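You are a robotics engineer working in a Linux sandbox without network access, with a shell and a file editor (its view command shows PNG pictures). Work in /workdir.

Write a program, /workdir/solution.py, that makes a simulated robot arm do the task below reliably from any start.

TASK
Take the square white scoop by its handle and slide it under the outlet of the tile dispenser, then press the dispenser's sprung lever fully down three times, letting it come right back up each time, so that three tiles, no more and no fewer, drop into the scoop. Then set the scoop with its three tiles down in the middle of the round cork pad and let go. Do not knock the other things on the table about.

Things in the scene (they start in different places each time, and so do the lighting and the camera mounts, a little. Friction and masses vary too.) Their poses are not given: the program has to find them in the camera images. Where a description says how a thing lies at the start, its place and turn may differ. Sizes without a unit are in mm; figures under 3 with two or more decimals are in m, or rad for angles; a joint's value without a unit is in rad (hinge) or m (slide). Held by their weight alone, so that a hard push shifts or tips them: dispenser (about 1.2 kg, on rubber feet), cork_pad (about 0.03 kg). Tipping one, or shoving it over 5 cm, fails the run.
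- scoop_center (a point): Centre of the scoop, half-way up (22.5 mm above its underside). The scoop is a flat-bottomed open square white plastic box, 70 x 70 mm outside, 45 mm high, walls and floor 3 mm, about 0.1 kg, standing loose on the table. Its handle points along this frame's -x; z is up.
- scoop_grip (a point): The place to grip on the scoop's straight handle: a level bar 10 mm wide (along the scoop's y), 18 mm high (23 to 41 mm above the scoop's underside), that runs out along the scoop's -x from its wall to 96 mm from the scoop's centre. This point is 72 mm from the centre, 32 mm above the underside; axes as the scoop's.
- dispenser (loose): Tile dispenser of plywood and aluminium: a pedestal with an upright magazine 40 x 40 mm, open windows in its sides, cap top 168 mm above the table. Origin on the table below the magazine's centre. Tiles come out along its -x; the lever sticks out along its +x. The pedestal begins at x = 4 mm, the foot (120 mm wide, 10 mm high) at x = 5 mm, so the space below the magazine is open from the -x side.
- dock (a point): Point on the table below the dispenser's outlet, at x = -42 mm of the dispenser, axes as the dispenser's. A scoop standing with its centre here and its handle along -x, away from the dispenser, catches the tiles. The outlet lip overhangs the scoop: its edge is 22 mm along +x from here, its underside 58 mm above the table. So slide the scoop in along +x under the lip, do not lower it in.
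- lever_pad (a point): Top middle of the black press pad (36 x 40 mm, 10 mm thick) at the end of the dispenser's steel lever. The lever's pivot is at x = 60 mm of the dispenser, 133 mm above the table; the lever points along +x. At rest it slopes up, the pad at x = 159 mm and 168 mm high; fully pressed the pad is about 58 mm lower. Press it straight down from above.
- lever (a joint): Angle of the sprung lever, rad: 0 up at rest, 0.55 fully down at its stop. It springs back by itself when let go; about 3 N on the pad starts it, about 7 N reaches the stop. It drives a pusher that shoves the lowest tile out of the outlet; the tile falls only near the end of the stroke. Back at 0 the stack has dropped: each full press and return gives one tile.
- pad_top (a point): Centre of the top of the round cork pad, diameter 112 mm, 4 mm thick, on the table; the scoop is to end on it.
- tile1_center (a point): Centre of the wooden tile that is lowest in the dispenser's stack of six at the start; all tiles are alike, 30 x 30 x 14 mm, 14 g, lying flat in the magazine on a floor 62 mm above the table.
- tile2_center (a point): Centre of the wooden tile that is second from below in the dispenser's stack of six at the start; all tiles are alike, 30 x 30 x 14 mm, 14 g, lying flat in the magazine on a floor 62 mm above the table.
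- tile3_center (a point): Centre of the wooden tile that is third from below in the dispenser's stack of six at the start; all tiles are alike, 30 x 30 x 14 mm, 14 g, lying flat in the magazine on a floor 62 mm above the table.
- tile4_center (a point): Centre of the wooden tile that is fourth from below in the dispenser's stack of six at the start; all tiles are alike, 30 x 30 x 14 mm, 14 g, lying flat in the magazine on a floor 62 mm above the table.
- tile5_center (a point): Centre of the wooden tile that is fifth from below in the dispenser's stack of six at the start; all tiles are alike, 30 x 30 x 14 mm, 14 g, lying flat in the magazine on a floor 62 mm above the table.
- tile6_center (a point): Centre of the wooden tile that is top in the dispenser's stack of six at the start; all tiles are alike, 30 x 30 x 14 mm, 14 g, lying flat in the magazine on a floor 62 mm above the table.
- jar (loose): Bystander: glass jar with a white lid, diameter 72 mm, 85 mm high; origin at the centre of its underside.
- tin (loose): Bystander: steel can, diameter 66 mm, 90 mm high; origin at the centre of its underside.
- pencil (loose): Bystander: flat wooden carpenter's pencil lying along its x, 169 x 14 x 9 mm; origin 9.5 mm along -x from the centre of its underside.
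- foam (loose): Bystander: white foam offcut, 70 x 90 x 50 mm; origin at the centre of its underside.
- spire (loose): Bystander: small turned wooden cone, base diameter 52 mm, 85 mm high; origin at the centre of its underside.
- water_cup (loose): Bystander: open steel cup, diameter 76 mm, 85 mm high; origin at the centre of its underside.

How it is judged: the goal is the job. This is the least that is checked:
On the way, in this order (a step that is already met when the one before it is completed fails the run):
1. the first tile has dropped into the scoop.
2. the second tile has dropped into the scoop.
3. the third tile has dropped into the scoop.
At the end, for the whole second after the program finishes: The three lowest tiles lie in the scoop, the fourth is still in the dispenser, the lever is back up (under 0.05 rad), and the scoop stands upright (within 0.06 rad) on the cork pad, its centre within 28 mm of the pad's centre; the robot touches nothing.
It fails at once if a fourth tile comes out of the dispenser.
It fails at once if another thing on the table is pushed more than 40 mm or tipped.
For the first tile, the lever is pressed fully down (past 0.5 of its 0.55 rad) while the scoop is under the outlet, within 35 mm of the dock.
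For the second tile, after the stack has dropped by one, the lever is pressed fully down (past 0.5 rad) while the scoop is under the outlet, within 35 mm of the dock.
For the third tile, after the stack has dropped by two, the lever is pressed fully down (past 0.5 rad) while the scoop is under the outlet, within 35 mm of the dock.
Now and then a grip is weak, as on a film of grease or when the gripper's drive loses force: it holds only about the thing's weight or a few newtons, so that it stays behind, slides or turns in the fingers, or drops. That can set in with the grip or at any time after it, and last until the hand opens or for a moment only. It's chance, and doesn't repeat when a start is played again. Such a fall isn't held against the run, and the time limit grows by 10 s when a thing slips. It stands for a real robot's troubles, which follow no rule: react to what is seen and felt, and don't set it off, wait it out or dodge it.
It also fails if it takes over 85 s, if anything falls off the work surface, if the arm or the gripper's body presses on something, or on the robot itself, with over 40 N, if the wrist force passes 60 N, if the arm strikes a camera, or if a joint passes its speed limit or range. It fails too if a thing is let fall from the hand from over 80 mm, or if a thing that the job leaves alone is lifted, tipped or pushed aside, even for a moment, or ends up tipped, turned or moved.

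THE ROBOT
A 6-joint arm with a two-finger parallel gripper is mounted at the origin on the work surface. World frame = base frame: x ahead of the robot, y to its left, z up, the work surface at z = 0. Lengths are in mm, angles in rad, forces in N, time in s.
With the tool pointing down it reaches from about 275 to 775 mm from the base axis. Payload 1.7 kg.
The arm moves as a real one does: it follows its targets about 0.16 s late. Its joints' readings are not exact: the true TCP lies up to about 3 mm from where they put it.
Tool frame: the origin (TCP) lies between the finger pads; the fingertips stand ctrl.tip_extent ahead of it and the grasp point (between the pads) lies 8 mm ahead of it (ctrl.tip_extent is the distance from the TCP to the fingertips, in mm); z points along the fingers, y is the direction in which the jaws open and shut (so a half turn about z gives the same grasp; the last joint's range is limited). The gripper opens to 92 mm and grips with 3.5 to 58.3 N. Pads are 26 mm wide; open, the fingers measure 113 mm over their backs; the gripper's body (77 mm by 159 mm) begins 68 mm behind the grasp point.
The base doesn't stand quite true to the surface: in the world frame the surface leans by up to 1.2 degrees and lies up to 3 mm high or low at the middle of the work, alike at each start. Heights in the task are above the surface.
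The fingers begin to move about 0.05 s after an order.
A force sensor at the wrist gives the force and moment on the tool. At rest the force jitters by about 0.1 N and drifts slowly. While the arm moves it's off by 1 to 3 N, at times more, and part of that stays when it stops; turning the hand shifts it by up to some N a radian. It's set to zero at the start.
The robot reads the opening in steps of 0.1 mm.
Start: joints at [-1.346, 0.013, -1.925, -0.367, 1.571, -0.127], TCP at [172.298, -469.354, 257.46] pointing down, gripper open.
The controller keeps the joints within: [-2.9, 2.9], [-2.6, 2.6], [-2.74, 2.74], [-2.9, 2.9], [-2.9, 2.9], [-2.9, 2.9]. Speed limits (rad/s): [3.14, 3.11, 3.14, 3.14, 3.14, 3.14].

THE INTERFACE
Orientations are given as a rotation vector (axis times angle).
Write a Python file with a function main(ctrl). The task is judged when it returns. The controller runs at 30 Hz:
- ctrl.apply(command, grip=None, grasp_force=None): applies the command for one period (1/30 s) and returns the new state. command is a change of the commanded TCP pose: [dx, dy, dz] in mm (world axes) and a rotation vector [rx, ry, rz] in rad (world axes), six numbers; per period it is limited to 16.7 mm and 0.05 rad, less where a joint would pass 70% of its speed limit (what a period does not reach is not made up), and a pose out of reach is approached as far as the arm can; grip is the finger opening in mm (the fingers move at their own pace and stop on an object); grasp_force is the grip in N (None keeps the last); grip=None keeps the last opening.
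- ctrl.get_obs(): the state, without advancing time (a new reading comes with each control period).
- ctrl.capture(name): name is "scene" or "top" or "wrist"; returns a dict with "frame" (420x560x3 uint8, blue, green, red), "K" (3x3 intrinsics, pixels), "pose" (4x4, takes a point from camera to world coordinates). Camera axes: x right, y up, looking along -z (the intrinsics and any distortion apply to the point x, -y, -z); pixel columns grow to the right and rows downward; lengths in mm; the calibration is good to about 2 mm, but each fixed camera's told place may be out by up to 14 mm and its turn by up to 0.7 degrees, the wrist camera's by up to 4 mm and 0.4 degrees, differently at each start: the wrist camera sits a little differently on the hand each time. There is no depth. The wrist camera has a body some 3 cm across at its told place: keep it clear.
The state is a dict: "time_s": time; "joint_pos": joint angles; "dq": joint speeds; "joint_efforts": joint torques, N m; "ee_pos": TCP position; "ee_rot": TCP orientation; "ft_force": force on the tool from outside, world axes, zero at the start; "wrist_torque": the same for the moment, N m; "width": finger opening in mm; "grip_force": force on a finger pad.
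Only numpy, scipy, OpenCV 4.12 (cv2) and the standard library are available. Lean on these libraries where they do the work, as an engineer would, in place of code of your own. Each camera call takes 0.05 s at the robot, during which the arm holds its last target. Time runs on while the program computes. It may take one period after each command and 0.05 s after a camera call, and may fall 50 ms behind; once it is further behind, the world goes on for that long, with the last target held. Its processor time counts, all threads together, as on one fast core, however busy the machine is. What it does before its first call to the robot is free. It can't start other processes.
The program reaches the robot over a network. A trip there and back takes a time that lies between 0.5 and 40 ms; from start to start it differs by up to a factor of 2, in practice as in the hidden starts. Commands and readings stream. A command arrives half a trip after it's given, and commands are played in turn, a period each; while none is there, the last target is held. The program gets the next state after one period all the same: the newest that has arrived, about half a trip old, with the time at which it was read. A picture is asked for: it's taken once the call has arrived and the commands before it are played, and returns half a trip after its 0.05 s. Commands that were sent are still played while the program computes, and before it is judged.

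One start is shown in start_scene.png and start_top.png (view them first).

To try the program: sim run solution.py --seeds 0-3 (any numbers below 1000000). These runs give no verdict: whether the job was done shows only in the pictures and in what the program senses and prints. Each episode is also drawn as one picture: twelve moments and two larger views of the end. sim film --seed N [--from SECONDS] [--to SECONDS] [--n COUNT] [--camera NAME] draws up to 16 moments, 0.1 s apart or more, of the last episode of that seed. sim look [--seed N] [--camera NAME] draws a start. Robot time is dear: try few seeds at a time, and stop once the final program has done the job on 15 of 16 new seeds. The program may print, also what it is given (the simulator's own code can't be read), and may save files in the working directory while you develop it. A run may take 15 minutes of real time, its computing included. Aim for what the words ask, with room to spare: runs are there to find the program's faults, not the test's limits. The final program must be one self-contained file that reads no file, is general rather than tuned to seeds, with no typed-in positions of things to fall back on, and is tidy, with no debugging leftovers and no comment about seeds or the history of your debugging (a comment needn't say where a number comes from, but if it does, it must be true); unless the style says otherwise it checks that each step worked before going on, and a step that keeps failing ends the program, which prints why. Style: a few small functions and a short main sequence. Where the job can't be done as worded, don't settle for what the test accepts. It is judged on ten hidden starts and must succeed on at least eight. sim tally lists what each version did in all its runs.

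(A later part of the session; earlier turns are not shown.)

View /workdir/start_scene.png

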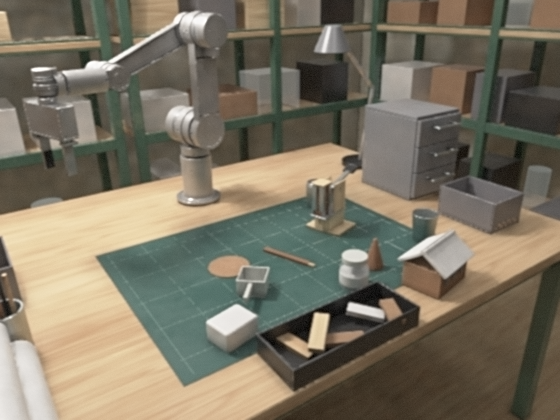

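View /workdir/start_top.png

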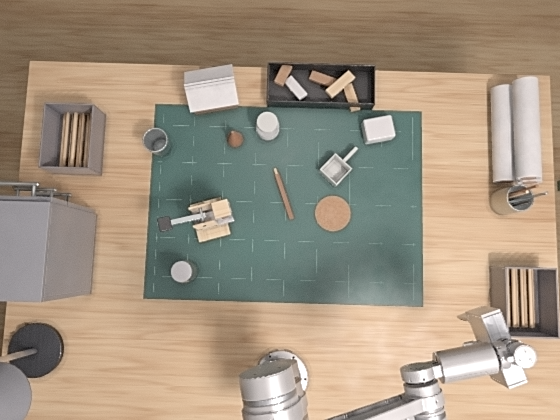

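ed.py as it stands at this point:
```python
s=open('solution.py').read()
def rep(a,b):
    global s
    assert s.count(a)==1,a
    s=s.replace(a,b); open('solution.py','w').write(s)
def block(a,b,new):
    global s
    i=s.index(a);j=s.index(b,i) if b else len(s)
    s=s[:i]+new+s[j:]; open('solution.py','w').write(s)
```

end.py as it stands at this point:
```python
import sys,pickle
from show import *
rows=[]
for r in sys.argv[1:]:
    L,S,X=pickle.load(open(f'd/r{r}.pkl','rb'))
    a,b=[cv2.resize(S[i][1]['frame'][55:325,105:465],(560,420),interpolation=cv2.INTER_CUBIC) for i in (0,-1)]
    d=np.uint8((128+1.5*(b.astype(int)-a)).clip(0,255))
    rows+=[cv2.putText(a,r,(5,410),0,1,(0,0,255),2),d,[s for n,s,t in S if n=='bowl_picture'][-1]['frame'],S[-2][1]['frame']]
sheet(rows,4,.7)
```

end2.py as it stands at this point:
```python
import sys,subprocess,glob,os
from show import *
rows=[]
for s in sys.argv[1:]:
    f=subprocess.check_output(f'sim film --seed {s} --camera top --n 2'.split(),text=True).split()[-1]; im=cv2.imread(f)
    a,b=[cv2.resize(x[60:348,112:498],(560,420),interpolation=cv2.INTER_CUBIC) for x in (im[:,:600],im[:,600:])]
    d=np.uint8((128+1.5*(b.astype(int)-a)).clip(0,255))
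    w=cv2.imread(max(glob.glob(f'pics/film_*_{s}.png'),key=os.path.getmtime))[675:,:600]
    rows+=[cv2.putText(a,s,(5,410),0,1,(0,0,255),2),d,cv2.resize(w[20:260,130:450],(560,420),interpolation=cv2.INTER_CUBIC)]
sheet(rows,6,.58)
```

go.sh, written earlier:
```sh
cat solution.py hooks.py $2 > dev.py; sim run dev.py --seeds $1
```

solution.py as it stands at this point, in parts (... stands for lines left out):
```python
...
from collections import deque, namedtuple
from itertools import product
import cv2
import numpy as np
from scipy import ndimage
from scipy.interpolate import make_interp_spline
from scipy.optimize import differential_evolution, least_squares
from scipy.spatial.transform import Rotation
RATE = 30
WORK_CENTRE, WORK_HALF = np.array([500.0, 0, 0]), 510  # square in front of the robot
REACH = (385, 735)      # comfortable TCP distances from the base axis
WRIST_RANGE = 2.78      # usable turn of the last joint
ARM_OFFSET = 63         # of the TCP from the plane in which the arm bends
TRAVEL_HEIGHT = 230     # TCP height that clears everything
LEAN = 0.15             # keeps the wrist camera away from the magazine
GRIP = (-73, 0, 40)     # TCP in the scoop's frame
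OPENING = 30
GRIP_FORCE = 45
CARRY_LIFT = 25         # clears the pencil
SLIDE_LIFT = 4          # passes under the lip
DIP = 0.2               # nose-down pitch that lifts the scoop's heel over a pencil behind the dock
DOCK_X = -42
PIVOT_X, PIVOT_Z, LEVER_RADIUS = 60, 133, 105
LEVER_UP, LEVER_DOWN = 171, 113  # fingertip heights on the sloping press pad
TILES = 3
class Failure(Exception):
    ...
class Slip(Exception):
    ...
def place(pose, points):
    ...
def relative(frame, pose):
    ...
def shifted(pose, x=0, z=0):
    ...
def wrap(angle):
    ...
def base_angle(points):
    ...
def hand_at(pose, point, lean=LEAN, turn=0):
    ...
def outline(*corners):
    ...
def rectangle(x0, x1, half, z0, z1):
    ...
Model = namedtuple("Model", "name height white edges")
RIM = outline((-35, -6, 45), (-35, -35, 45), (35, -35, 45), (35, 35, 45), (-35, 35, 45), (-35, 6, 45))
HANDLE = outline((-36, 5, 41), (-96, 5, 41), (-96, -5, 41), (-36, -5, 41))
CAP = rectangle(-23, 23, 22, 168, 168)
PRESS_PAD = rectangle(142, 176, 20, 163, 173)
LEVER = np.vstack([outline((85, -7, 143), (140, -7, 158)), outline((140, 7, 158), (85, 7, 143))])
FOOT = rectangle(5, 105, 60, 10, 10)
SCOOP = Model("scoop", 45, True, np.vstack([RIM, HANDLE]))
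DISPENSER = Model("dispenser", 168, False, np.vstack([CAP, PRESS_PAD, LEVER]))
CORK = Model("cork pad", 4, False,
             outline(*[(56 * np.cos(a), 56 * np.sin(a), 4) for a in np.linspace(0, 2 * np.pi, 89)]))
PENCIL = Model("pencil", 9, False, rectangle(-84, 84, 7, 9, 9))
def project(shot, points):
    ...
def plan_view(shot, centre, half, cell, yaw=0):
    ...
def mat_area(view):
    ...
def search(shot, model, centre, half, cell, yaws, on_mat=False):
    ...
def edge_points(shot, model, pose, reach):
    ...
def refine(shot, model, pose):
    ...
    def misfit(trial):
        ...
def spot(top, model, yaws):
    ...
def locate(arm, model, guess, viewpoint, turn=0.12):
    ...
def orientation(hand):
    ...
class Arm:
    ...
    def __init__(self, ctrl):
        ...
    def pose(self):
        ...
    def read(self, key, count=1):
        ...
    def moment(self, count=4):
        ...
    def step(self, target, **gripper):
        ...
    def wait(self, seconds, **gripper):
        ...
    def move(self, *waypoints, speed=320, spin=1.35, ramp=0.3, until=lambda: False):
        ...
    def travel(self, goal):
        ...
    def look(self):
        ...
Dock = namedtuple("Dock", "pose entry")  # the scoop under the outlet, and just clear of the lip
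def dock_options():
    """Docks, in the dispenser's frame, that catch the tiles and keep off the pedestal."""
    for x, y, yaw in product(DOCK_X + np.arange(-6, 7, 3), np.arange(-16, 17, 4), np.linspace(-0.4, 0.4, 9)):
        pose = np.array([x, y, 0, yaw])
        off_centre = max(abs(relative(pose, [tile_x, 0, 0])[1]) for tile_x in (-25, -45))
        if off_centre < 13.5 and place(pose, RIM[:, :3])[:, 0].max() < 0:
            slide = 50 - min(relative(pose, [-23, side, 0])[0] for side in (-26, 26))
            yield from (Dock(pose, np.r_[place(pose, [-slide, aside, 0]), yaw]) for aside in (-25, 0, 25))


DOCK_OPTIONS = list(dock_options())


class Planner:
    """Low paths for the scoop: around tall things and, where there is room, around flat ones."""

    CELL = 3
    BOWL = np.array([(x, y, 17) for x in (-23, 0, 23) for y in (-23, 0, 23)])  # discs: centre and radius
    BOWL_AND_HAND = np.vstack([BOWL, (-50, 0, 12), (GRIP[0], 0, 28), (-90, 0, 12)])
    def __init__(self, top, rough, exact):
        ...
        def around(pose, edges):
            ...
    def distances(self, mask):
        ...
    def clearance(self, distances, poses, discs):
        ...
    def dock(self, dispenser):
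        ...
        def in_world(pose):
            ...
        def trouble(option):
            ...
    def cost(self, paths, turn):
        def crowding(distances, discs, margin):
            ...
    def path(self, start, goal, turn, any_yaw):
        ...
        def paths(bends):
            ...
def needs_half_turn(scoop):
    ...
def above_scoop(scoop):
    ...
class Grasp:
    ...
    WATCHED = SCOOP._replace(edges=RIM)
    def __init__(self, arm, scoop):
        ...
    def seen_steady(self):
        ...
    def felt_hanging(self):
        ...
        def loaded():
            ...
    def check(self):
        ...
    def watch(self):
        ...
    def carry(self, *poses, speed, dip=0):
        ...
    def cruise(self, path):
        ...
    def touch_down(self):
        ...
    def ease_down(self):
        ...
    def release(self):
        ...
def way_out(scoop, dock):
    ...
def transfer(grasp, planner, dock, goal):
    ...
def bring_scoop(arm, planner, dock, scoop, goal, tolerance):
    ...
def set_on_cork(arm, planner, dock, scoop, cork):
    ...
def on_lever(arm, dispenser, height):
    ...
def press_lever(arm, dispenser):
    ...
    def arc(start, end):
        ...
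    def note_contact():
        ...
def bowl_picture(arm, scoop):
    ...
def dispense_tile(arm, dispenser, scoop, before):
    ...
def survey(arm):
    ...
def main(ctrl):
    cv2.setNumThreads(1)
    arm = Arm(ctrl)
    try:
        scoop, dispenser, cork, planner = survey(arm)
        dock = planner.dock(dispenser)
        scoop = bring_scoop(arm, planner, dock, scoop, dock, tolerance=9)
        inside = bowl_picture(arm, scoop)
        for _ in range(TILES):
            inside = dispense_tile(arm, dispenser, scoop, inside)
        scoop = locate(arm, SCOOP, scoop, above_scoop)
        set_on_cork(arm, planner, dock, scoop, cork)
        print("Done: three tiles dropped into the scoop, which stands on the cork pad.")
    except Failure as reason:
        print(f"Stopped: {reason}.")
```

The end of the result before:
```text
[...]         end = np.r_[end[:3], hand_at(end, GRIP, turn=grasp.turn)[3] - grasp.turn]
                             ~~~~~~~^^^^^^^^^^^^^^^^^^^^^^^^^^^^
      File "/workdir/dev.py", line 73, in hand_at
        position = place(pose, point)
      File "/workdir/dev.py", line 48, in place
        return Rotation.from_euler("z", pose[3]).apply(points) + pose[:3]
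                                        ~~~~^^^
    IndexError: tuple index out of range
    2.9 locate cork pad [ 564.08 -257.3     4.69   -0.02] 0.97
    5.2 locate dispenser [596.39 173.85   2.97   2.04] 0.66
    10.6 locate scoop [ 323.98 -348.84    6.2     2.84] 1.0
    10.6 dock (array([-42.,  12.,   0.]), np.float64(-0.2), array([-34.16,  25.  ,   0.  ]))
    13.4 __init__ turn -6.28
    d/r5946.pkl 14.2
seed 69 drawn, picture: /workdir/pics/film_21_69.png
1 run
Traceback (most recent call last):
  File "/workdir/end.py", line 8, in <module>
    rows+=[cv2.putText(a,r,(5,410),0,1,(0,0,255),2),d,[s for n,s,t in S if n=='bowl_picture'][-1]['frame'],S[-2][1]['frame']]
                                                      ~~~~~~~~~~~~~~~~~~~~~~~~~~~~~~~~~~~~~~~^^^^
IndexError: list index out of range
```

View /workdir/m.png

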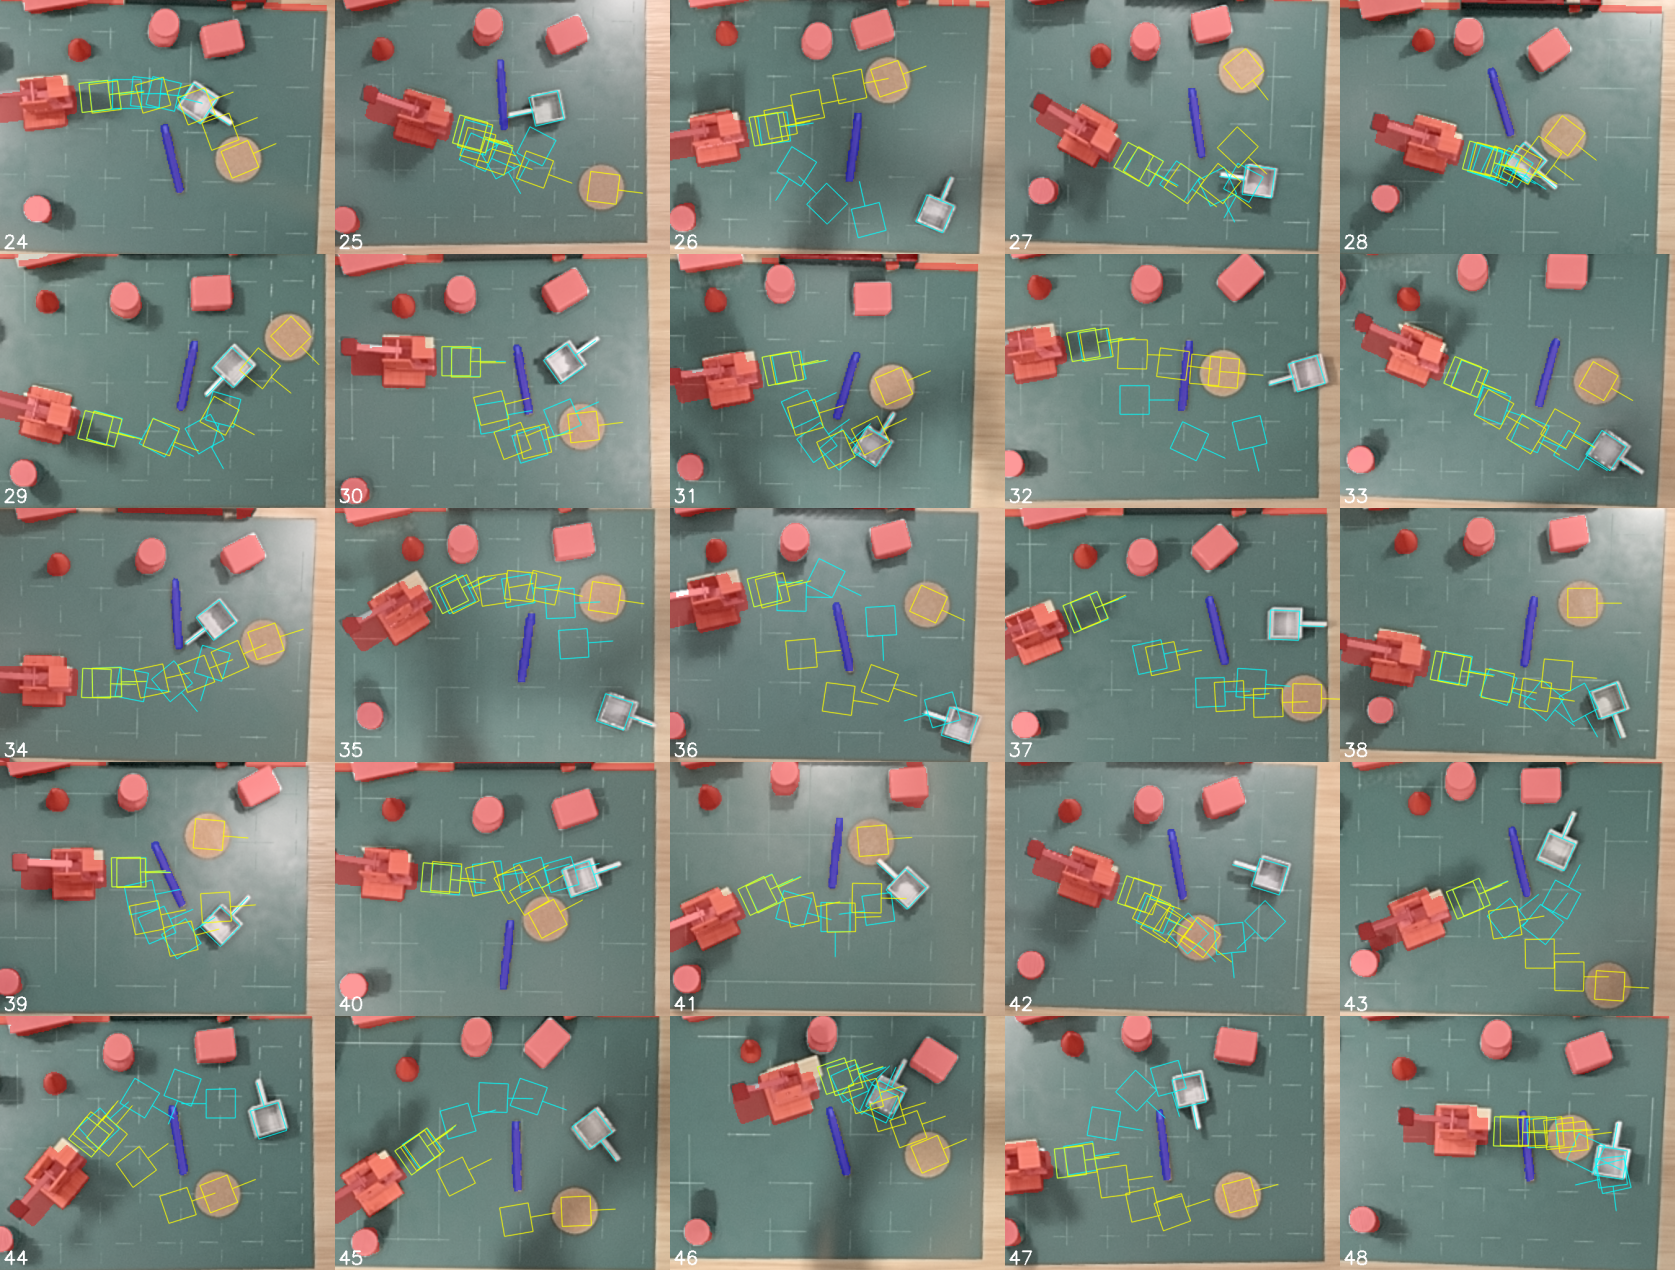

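```bash
cd /workdir; python3 - <<'E'
from ed import *
rep("dock, scoop, dock, tolerance=9","dock, scoop, dock.pose, tolerance=9")
rep("(GRIP[0], 0, 28)","(GRIP[0], -14, 17), (GRIP[0], 14, 17)")
E
sh go.sh 106 | tee o.txt; grep -q Done o.txt && sh go.sh 69 | tee -a o.txt;  python3 end.py $(grep -o 'd/r[0-9]*' o.txt | cut -c4-)
```

View /workdir/m.png

```text
seed 106: ran (60.05 s, 1.44 s of it while the program computed)
  peaks (forces smoothed over 0.04 s; joint_speed as a share of its limit): {'wrist_N': 15.13, 'joint_speed': 0.38}
  printed:
    2.9 locate cork pad [ 512.21 -141.75    3.33   -0.01] 1.0
    5.1 locate dispenser [568.82 100.87   3.55   1.96] 0.68
    7.9 locate scoop [ 552.67 -266.31    9.45   -0.08] 0.82
    7.9 dock (array([-45.,   8.,   0.]), np.float64(-0.3), array([-34.3,  25. ,   0. ]))
    10.6 __init__ turn -0.00
    11.5 path 
    16.6 touch_down 4.5
    19.8 touch_down -0.2
    21.3 locate scoop [581.13  59.07   6.17   1.66] 0.82
    A tile dropped into the scoop after a stroke of 58 mm.
    30.2 dispense_tile 864
    A tile dropped into the scoop after a stroke of 58 mm.
    38.1 dispense_tile 803
    A tile dropped into the scoop after a stroke of 58 mm.
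    45.9 dispense_tile 349
    47.1 locate scoop [581.13  59.12   6.1    1.66] 0.81
    49.6 __init__ turn 0.00
    52.6 path 
    56.4 touch_down 5.2
    57.9 locate scoop [ 512.66 -141.72   10.31    1.73] 1.0
    58.6 locate cork pad [ 512.53 -141.85    3.77    0.01] 0.88
    Done: three tiles dropped into the scoop, which stands on the cork pad.
    d/r3819.pkl 58.6333
seed 106 drawn, picture: /workdir/pics/film_22_106.png
1 run
seed 69: ran (71.08 s, 1.79 s of it while the program computed)
  peaks (forces smoothed over 0.04 s; joint_speed as a share of its limit): {'wrist_N': 14.52, 'joint_speed': 0.38}
  printed:
    2.9 locate cork pad [ 564.08 -257.31    4.68   -0.01] 0.98
    5.2 locate dispenser [596.4  173.84   2.96   2.04] 0.66
    10.6 locate scoop [ 323.99 -348.84    6.22    2.84] 1.0
    10.6 dock (array([-42.,  12.,   0.]), np.float64(-0.2), array([-34.16,  25.  ,   0.  ]))
    13.4 __init__ turn -6.28
    Setting the scoop down: the grip has gone weak.
    13.9 ease_down 
    15.3 locate scoop [ 324.13 -347.72    6.3     2.84] 0.99
    17.9 __init__ turn -6.28
    18.8 path 
    26.9 touch_down 6.8
    29.5 touch_down 3.8
    31.0 locate scoop [605.82 130.67   4.66   8.12] 0.83
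    A tile dropped into the scoop after a stroke of 60 mm.
    40.1 dispense_tile 877
    A tile dropped into the scoop after a stroke of 60 mm.
    48.0 dispense_tile 405
    A tile dropped into the scoop after a stroke of 60 mm.
    56.0 dispense_tile 861
    57.1 locate scoop [605.79 130.87   4.88   8.12] 0.83
    59.6 __init__ turn -6.28
    61.9 path 
    67.4 touch_down 5.2
    68.8 locate scoop [ 564.97 -257.73   11.63    7.74] 1.0
    69.6 locate cork pad [ 562.68 -253.06    5.29   -0.04] 0.85
    Done: three tiles dropped into the scoop, which stands on the cork pad.
    d/r5946.pkl 69.6
seed 69 drawn, picture: /workdir/pics/film_23_69.png
1 run
```

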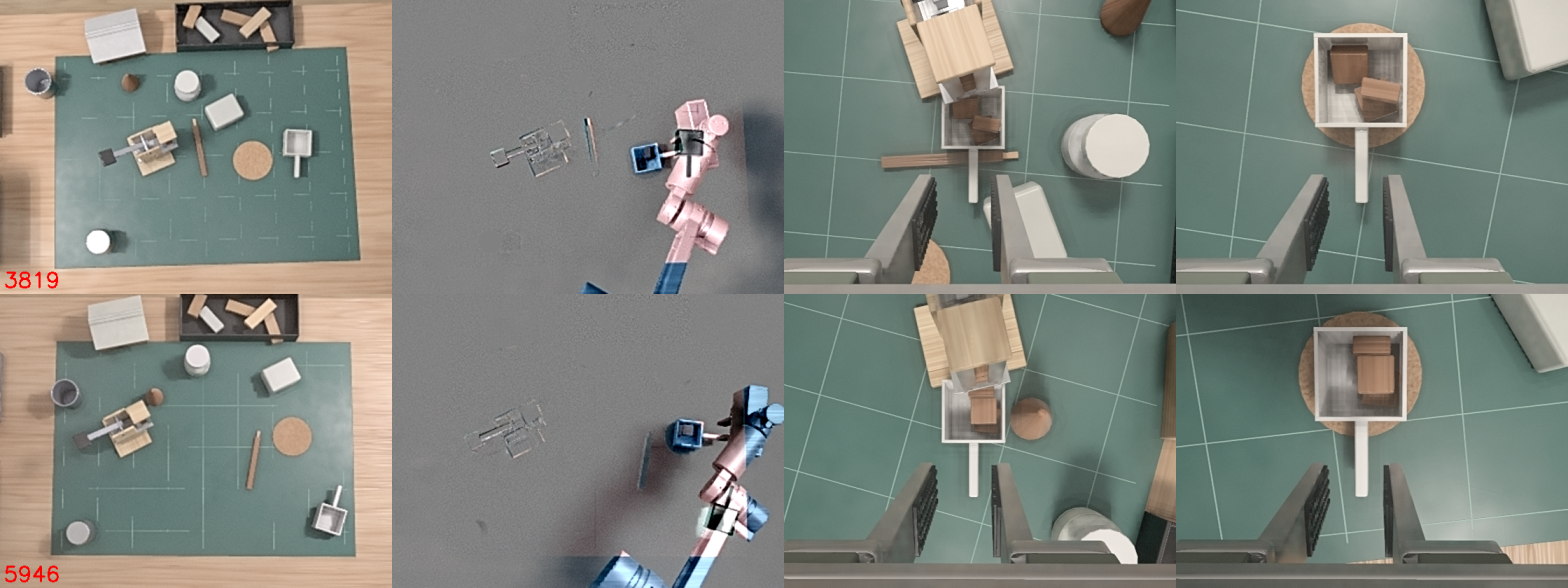

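```bash
cd /workdir; python3 - <<'E'
from ed import *
rep("[:, 0].max() < 0:","[:, 0].max() < 2.5:")
rep("DIP = 0.2  ","DIP = 0.25 ")
E
sh go.sh 106 | tee o.txt | grep -E 'seed|peaks|dock|touch|Done|Stop|Sett'; python3 end.py $(grep -o 'd/r[0-9]*' o.txt | cut -c4-)
```

View /workdir/m.png

```text
seed 106: ran (61.14 s, 1.57 s of it while the program computed)
  peaks (forces smoothed over 0.04 s; joint_speed as a share of its limit): {'wrist_N': 13.77, 'joint_speed': 0.37}
    8.0 dock (array([-42.,   8.,   0.]), np.float64(-0.3), array([-37.17,  25.  ,   0.  ]))
    17.1 touch_down 5.2
    20.6 touch_down 1.2
    57.5 touch_down 5.5
    Done: three tiles dropped into the scoop, which stands on the cork pad.
seed 106 drawn, picture: /workdir/pics/film_24_106.png
```

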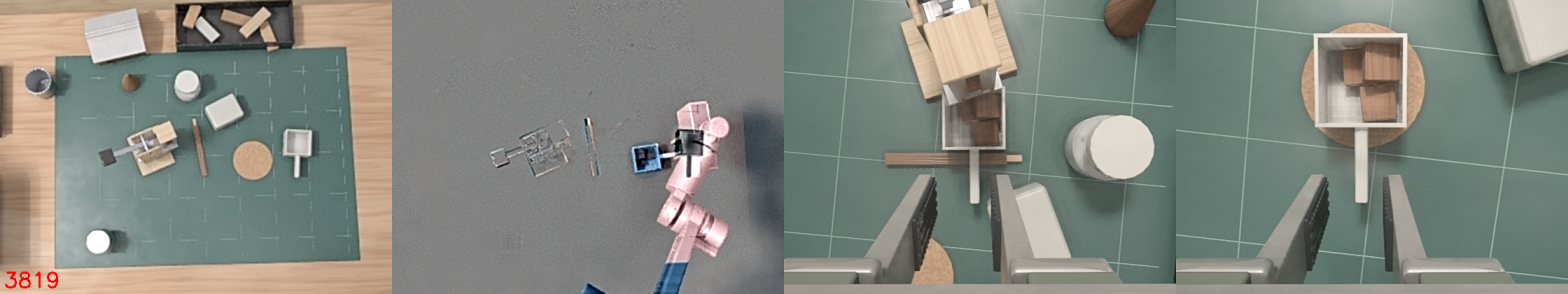

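```bash
cd /workdir; cat > t10.py <<'E'
from solution import *
import pickle
np.set_printoptions(precision=1,suppress=True)
L,S,X=pickle.load(open('d/r3819.pkl','rb')); T=np.array([o['time_s'] for _,o in L])
pe=spot(S[0][1],PENCIL,np.arange(0,np.pi,.03)); e=min((place(pe,[x,0,12]) for x in(-84,84)),key=lambda p:p[0])
for n,s,t in S:
    if 15.5<t<24 or 47<t<55:
        v=plan_view(s,e,40,.5); m=np.argwhere(v[...,2]-v[...,1]>12); o=L[np.searchsorted(T,t)][1]
        if len(m)>100: k=m[m[:,0]<m[:,0].min()+20]; print('%.1f'%t,n,k.mean(0)*.5-40,o['ee_pos'],round(-Rotation.from_rotvec(o['ee_rot']).as_euler('ZYX')[1],2),o['ft_force'])
E
python3 t10.py
```

```text
15.5 check [5.2 7.9] [561.7 -52.7  70.5] 0.06 [-0.7 -1.1 -1.6]
15.7 check [5.2 8. ] [561.5 -51.3  73.2] 0.0 [ 0.4 -1.  -1.2]
15.8 check [5.2 8.1] [561.6 -50.9  75.7] -0.05 [-0.5 -0.8 -1.3]
16.3 check [5.2 8.3] [561.8 -51.1  79.9] -0.1 [ 0.2 -0.6 -1. ]
17.1 check [5.2 8.3] [562.1 -51.1  75. ] -0.1 [-1.1 -0.1  3.1]
17.3 check [5.2 8.3] [562.2 -51.1  74.8] -0.1 [-1.2  0.2  3.8]
17.4 check [5.2 8.3] [561.7 -50.8  74.5] -0.1 [0.9 0.3 5.1]
17.6 check [5.2 8.3] [561.1 -49.3  75. ] -0.1 [ 0.1 -0.6  0.5]
17.8 check [5.2 8.3] [562.8 -46.8  76.8] -0.1 [ 0.8 -0.6 -0.5]
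18.6 check [5.1 8.5] [579.7 -18.8  79. ] -0.1 [-0.7 -1.8 -1. ]
19.1 check [5.1 8.5] [583.6  -9.3  76.9] -0.08 [ 0.6 -1.1 -0.2]
19.5 check [5.1 7.9] [583.5 -12.2  63.5] 0.04 [ 0.5 -0.7 -2.3]
19.7 check [4.8 9. ] [584.3 -13.2  58.3] 0.1 [-0.9 -0.2  4.2]
19.8 check [ 5.  12.4] [583.2 -13.7  53.8] 0.13 [ 0.7 -1.4 -1. ]
20.2 check [ 5.  12.3] [583.6 -13.9  52.1] 0.15 [ 0.1 -0.5 -0.8]
22.1 locate [ 5.  12.2] [583.5 -13.9 139.3] 0.15 [-0.6 -0.4  0. ]
23.2 bowl_picture [ 5.  11.9] [581.9  -5.2 235.8] 0.25 [-0.1 -0.6  0.2]
47.7 locate [ 5.  12.2] [583.6 -14.  137.7] 0.15 [-0.3 -0.4  0.2]
50.3 __init__ [-35.2   8.2] [584.3 -13.7  46.3] 0.15 [-0.8 -0.4  1.9]
50.5 check [-35.2   8.2] [584.3 -13.8  46.3] 0.15 [-0.4  0.6  1.9]
50.6 check [-35.2   8.3] [584.3 -15.1  46.4] 0.14 [-0.3  1.3  5.2]
50.8 check [-35.2   8.6] [584.6 -14.7  49.2] 0.12 [0.  1.4 3.4]
51.0 check [ 5.  12.6] [583.8 -14.   53.5] 0.08 [ 0.3 -0.1 -0.3]
51.1 check [ 5.  12.4] [583.6 -13.4  57.8] 0.05 [-0.3 -0.1 -1. ]
51.3 check [ 5.1 12.2] [583.9 -12.8  62.9] 0.01 [-0.1 -0.3 -1.6]
51.5 check [ 5.  12.3] [584.1 -12.5  68.7] -0.03 [ 0.1 -0.4 -1.1]
51.6 check [ 5.  12.4] [583.9 -12.4  73.2] -0.07 [-0.3 -0.  -1.8]
52.0 check [ 5.1 12.5] [580.  -16.7  77. ] -0.1 [-0.3 -0.2 -1.6]
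52.8 check [ 5.1 12.2] [564.4 -47.7  77.2] -0.1 [-0.2 -0.4 -0.4]
53.3 check [ 5.1 11.9] [561.1 -50.6  73. ] 0.01 [ 0.3  0.3 -2.5]
53.5 check [ 5.1 11.8] [562.2 -53.3  72.3] 0.1 [ 0.1 -0.4 -1.3]
54.0 check [ 5.  11.6] [563.1 -53.   72.5] 0.15 [-0.2 -0.7 -1.2]
54.8 check [ 5.  22.4] [ 542.5 -118.2   73.8] 0.15 [ 1.1 -1.1 -1.3]
```

```bash
cd /workdir; awk 'length>120' solution.py; grep -n -i -E 'seed|debug|SLIDE\b' solution.py; sed -n 17,34p solution.py; sim run solution.py --seeds 200-207 | grep -v drawn; python3 end2.py $(seq 200 207)
```

View /workdir/m.png

```text
281:            slide = 50 - min(relative(pose, [-23, side, 0])[0] for side in (-26, 26))
282:            yield from (Dock(pose, np.r_[place(pose, [-slide, aside, 0]), yaw]) for aside in (-25, 0, 25))
497:    """The pose to which a scoop under the lip has to slide back; None if it is clear of the lip."""
RATE = 30
WORK_CENTRE, WORK_HALF = np.array([500.0, 0, 0]), 510  # square in front of the robot
REACH = (385, 735)      # comfortable TCP distances from the base axis
WRIST_RANGE = 2.78      # usable turn of the last joint
ARM_OFFSET = 63         # of the TCP from the plane in which the arm bends
TRAVEL_HEIGHT = 230     # TCP height that clears everything
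LEAN = 0.15             # keeps the wrist camera away from the magazine
GRIP = (-73, 0, 40)     # TCP in the scoop's frame
OPENING = 30
GRIP_FORCE = 45
CARRY_LIFT = 25         # clears the pencil
SLIDE_LIFT = 4          # passes under the lip
DIP = 0.25              # nose-down pitch that lifts the scoop's heel over a pencil behind the dock
DOCK_X = -42
PIVOT_X, PIVOT_Z, LEVER_RADIUS = 60, 133, 105
LEVER_UP, LEVER_DOWN = 171, 113  # fingertip heights on the sloping press pad
TILES = 3

seed 200: ran (68.76 s, 1.41 s of it while the program computed)
  peaks (forces smoothed over 0.04 s; joint_speed as a share of its limit): {'wrist_N': 12.83, 'joint_speed': 0.67}
  printed:
    A tile dropped into the scoop after a stroke of 59 mm.
    A tile dropped into the scoop after a stroke of 59 mm.
    A tile dropped into the scoop after a stroke of 59 mm.
    Setting the scoop down: it has moved in the fingers.
    Done: three tiles dropped into the scoop, which stands on the cork pad.
seed 201: ran (61.34 s, 1.76 s of it while the program computed)
  peaks (forces smoothed over 0.04 s; joint_speed as a share of its limit): {'wrist_N': 13.02, 'joint_speed': 0.38}
  printed:
    A tile dropped into the scoop after a stroke of 58 mm.
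    A tile dropped into the scoop after a stroke of 58 mm.
    A tile dropped into the scoop after a stroke of 58 mm.
    Done: three tiles dropped into the scoop, which stands on the cork pad.
seed 202: ran (62.26 s, 1.38 s of it while the program computed)
  peaks (forces smoothed over 0.04 s; joint_speed as a share of its limit): {'wrist_N': 13.78, 'joint_speed': 0.45}
  printed:
    A tile dropped into the scoop after a stroke of 56 mm.
    A tile dropped into the scoop after a stroke of 57 mm.
    A tile dropped into the scoop after a stroke of 57 mm.
    Done: three tiles dropped into the scoop, which stands on the cork pad.
seed 203: ran (66.63 s, 1.48 s of it while the program computed)
  peaks (forces smoothed over 0.04 s; joint_speed as a share of its limit): {'wrist_N': 11.97, 'joint_speed': 0.37}
  printed:
    Setting the scoop down: it has moved in the fingers.
    A tile dropped into the scoop after a stroke of 58 mm.
    A tile dropped into the scoop after a stroke of 58 mm.
    A tile dropped into the scoop after a stroke of 58 mm.
    Done: three tiles dropped into the scoop, which stands on the cork pad.
seed 204: ran (63.22 s, 1.83 s of it while the program computed)
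  peaks (forces smoothed over 0.04 s; joint_speed as a share of its limit): {'wrist_N': 12.69, 'joint_speed': 0.38}
  printed:
    A tile dropped into the scoop after a stroke of 57 mm.
    A tile dropped into the scoop after a stroke of 58 mm.
    A tile dropped into the scoop after a stroke of 58 mm.
    Done: three tiles dropped into the scoop, which stands on the cork pad.
seed 205: ran (64.72 s, 1.71 s of it while the program computed)
  peaks (forces smoothed over 0.04 s; joint_speed as a share of its limit): {'wrist_N': 12.45, 'joint_speed': 0.41}
  printed:
    A tile dropped into the scoop after a stroke of 59 mm.
    A tile dropped into the scoop after a stroke of 59 mm.
    A tile dropped into the scoop after a stroke of 60 mm.
    Done: three tiles dropped into the scoop, which stands on the cork pad.
seed 206: ran (61.74 s, 1.44 s of it while the program computed)
  peaks (forces smoothed over 0.04 s; joint_speed as a share of its limit): {'wrist_N': 12.08, 'joint_speed': 0.36}
  printed:
    A tile dropped into the scoop after a stroke of 59 mm.
    A tile dropped into the scoop after a stroke of 59 mm.
    A tile dropped into the scoop after a stroke of 59 mm.
    Done: three tiles dropped into the scoop, which stands on the cork pad.
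seed 207: ran (13.37 s, 1.17 s of it while the program computed)
  peaks (forces smoothed over 0.04 s; joint_speed as a share of its limit): {'wrist_N': 1.44, 'joint_speed': 0.37}
  printed:
    Stopped: there is no free path for the scoop.
8 run
```

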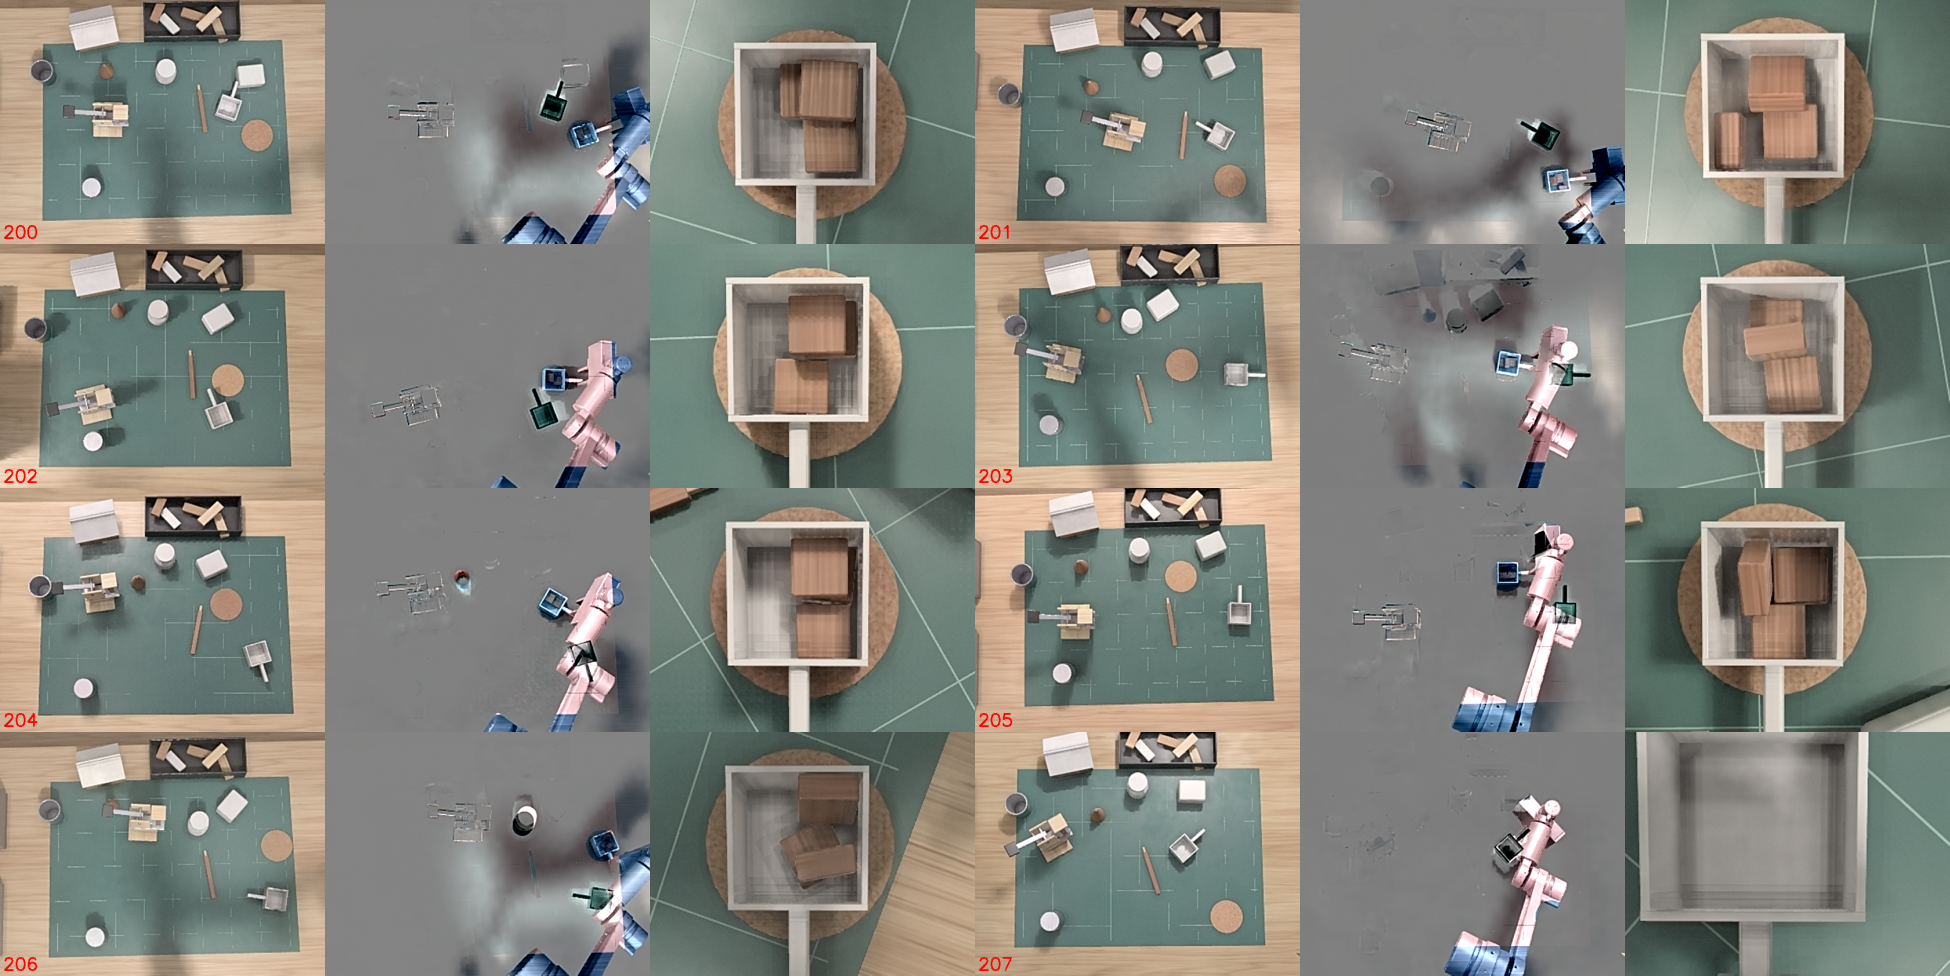

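```bash
cd /workdir; a=$(sim film --seed 200 --camera wrist --from 8 --to 15 --n 8 | cut -d' ' -f2); b=$(sim film --seed 204 --camera wrist --from 17 --to 26 --n 8 | cut -d' ' -f2); python3 -c "
import cv2,numpy as np;cv2.imwrite('m2.png',np.vstack([cv2.imread('$a'),cv2.imread('$b')]))"; for s in 200 204 206 207; do sim look --seed $s --camera top; done >> looks.txt
```

View /workdir/m2.png

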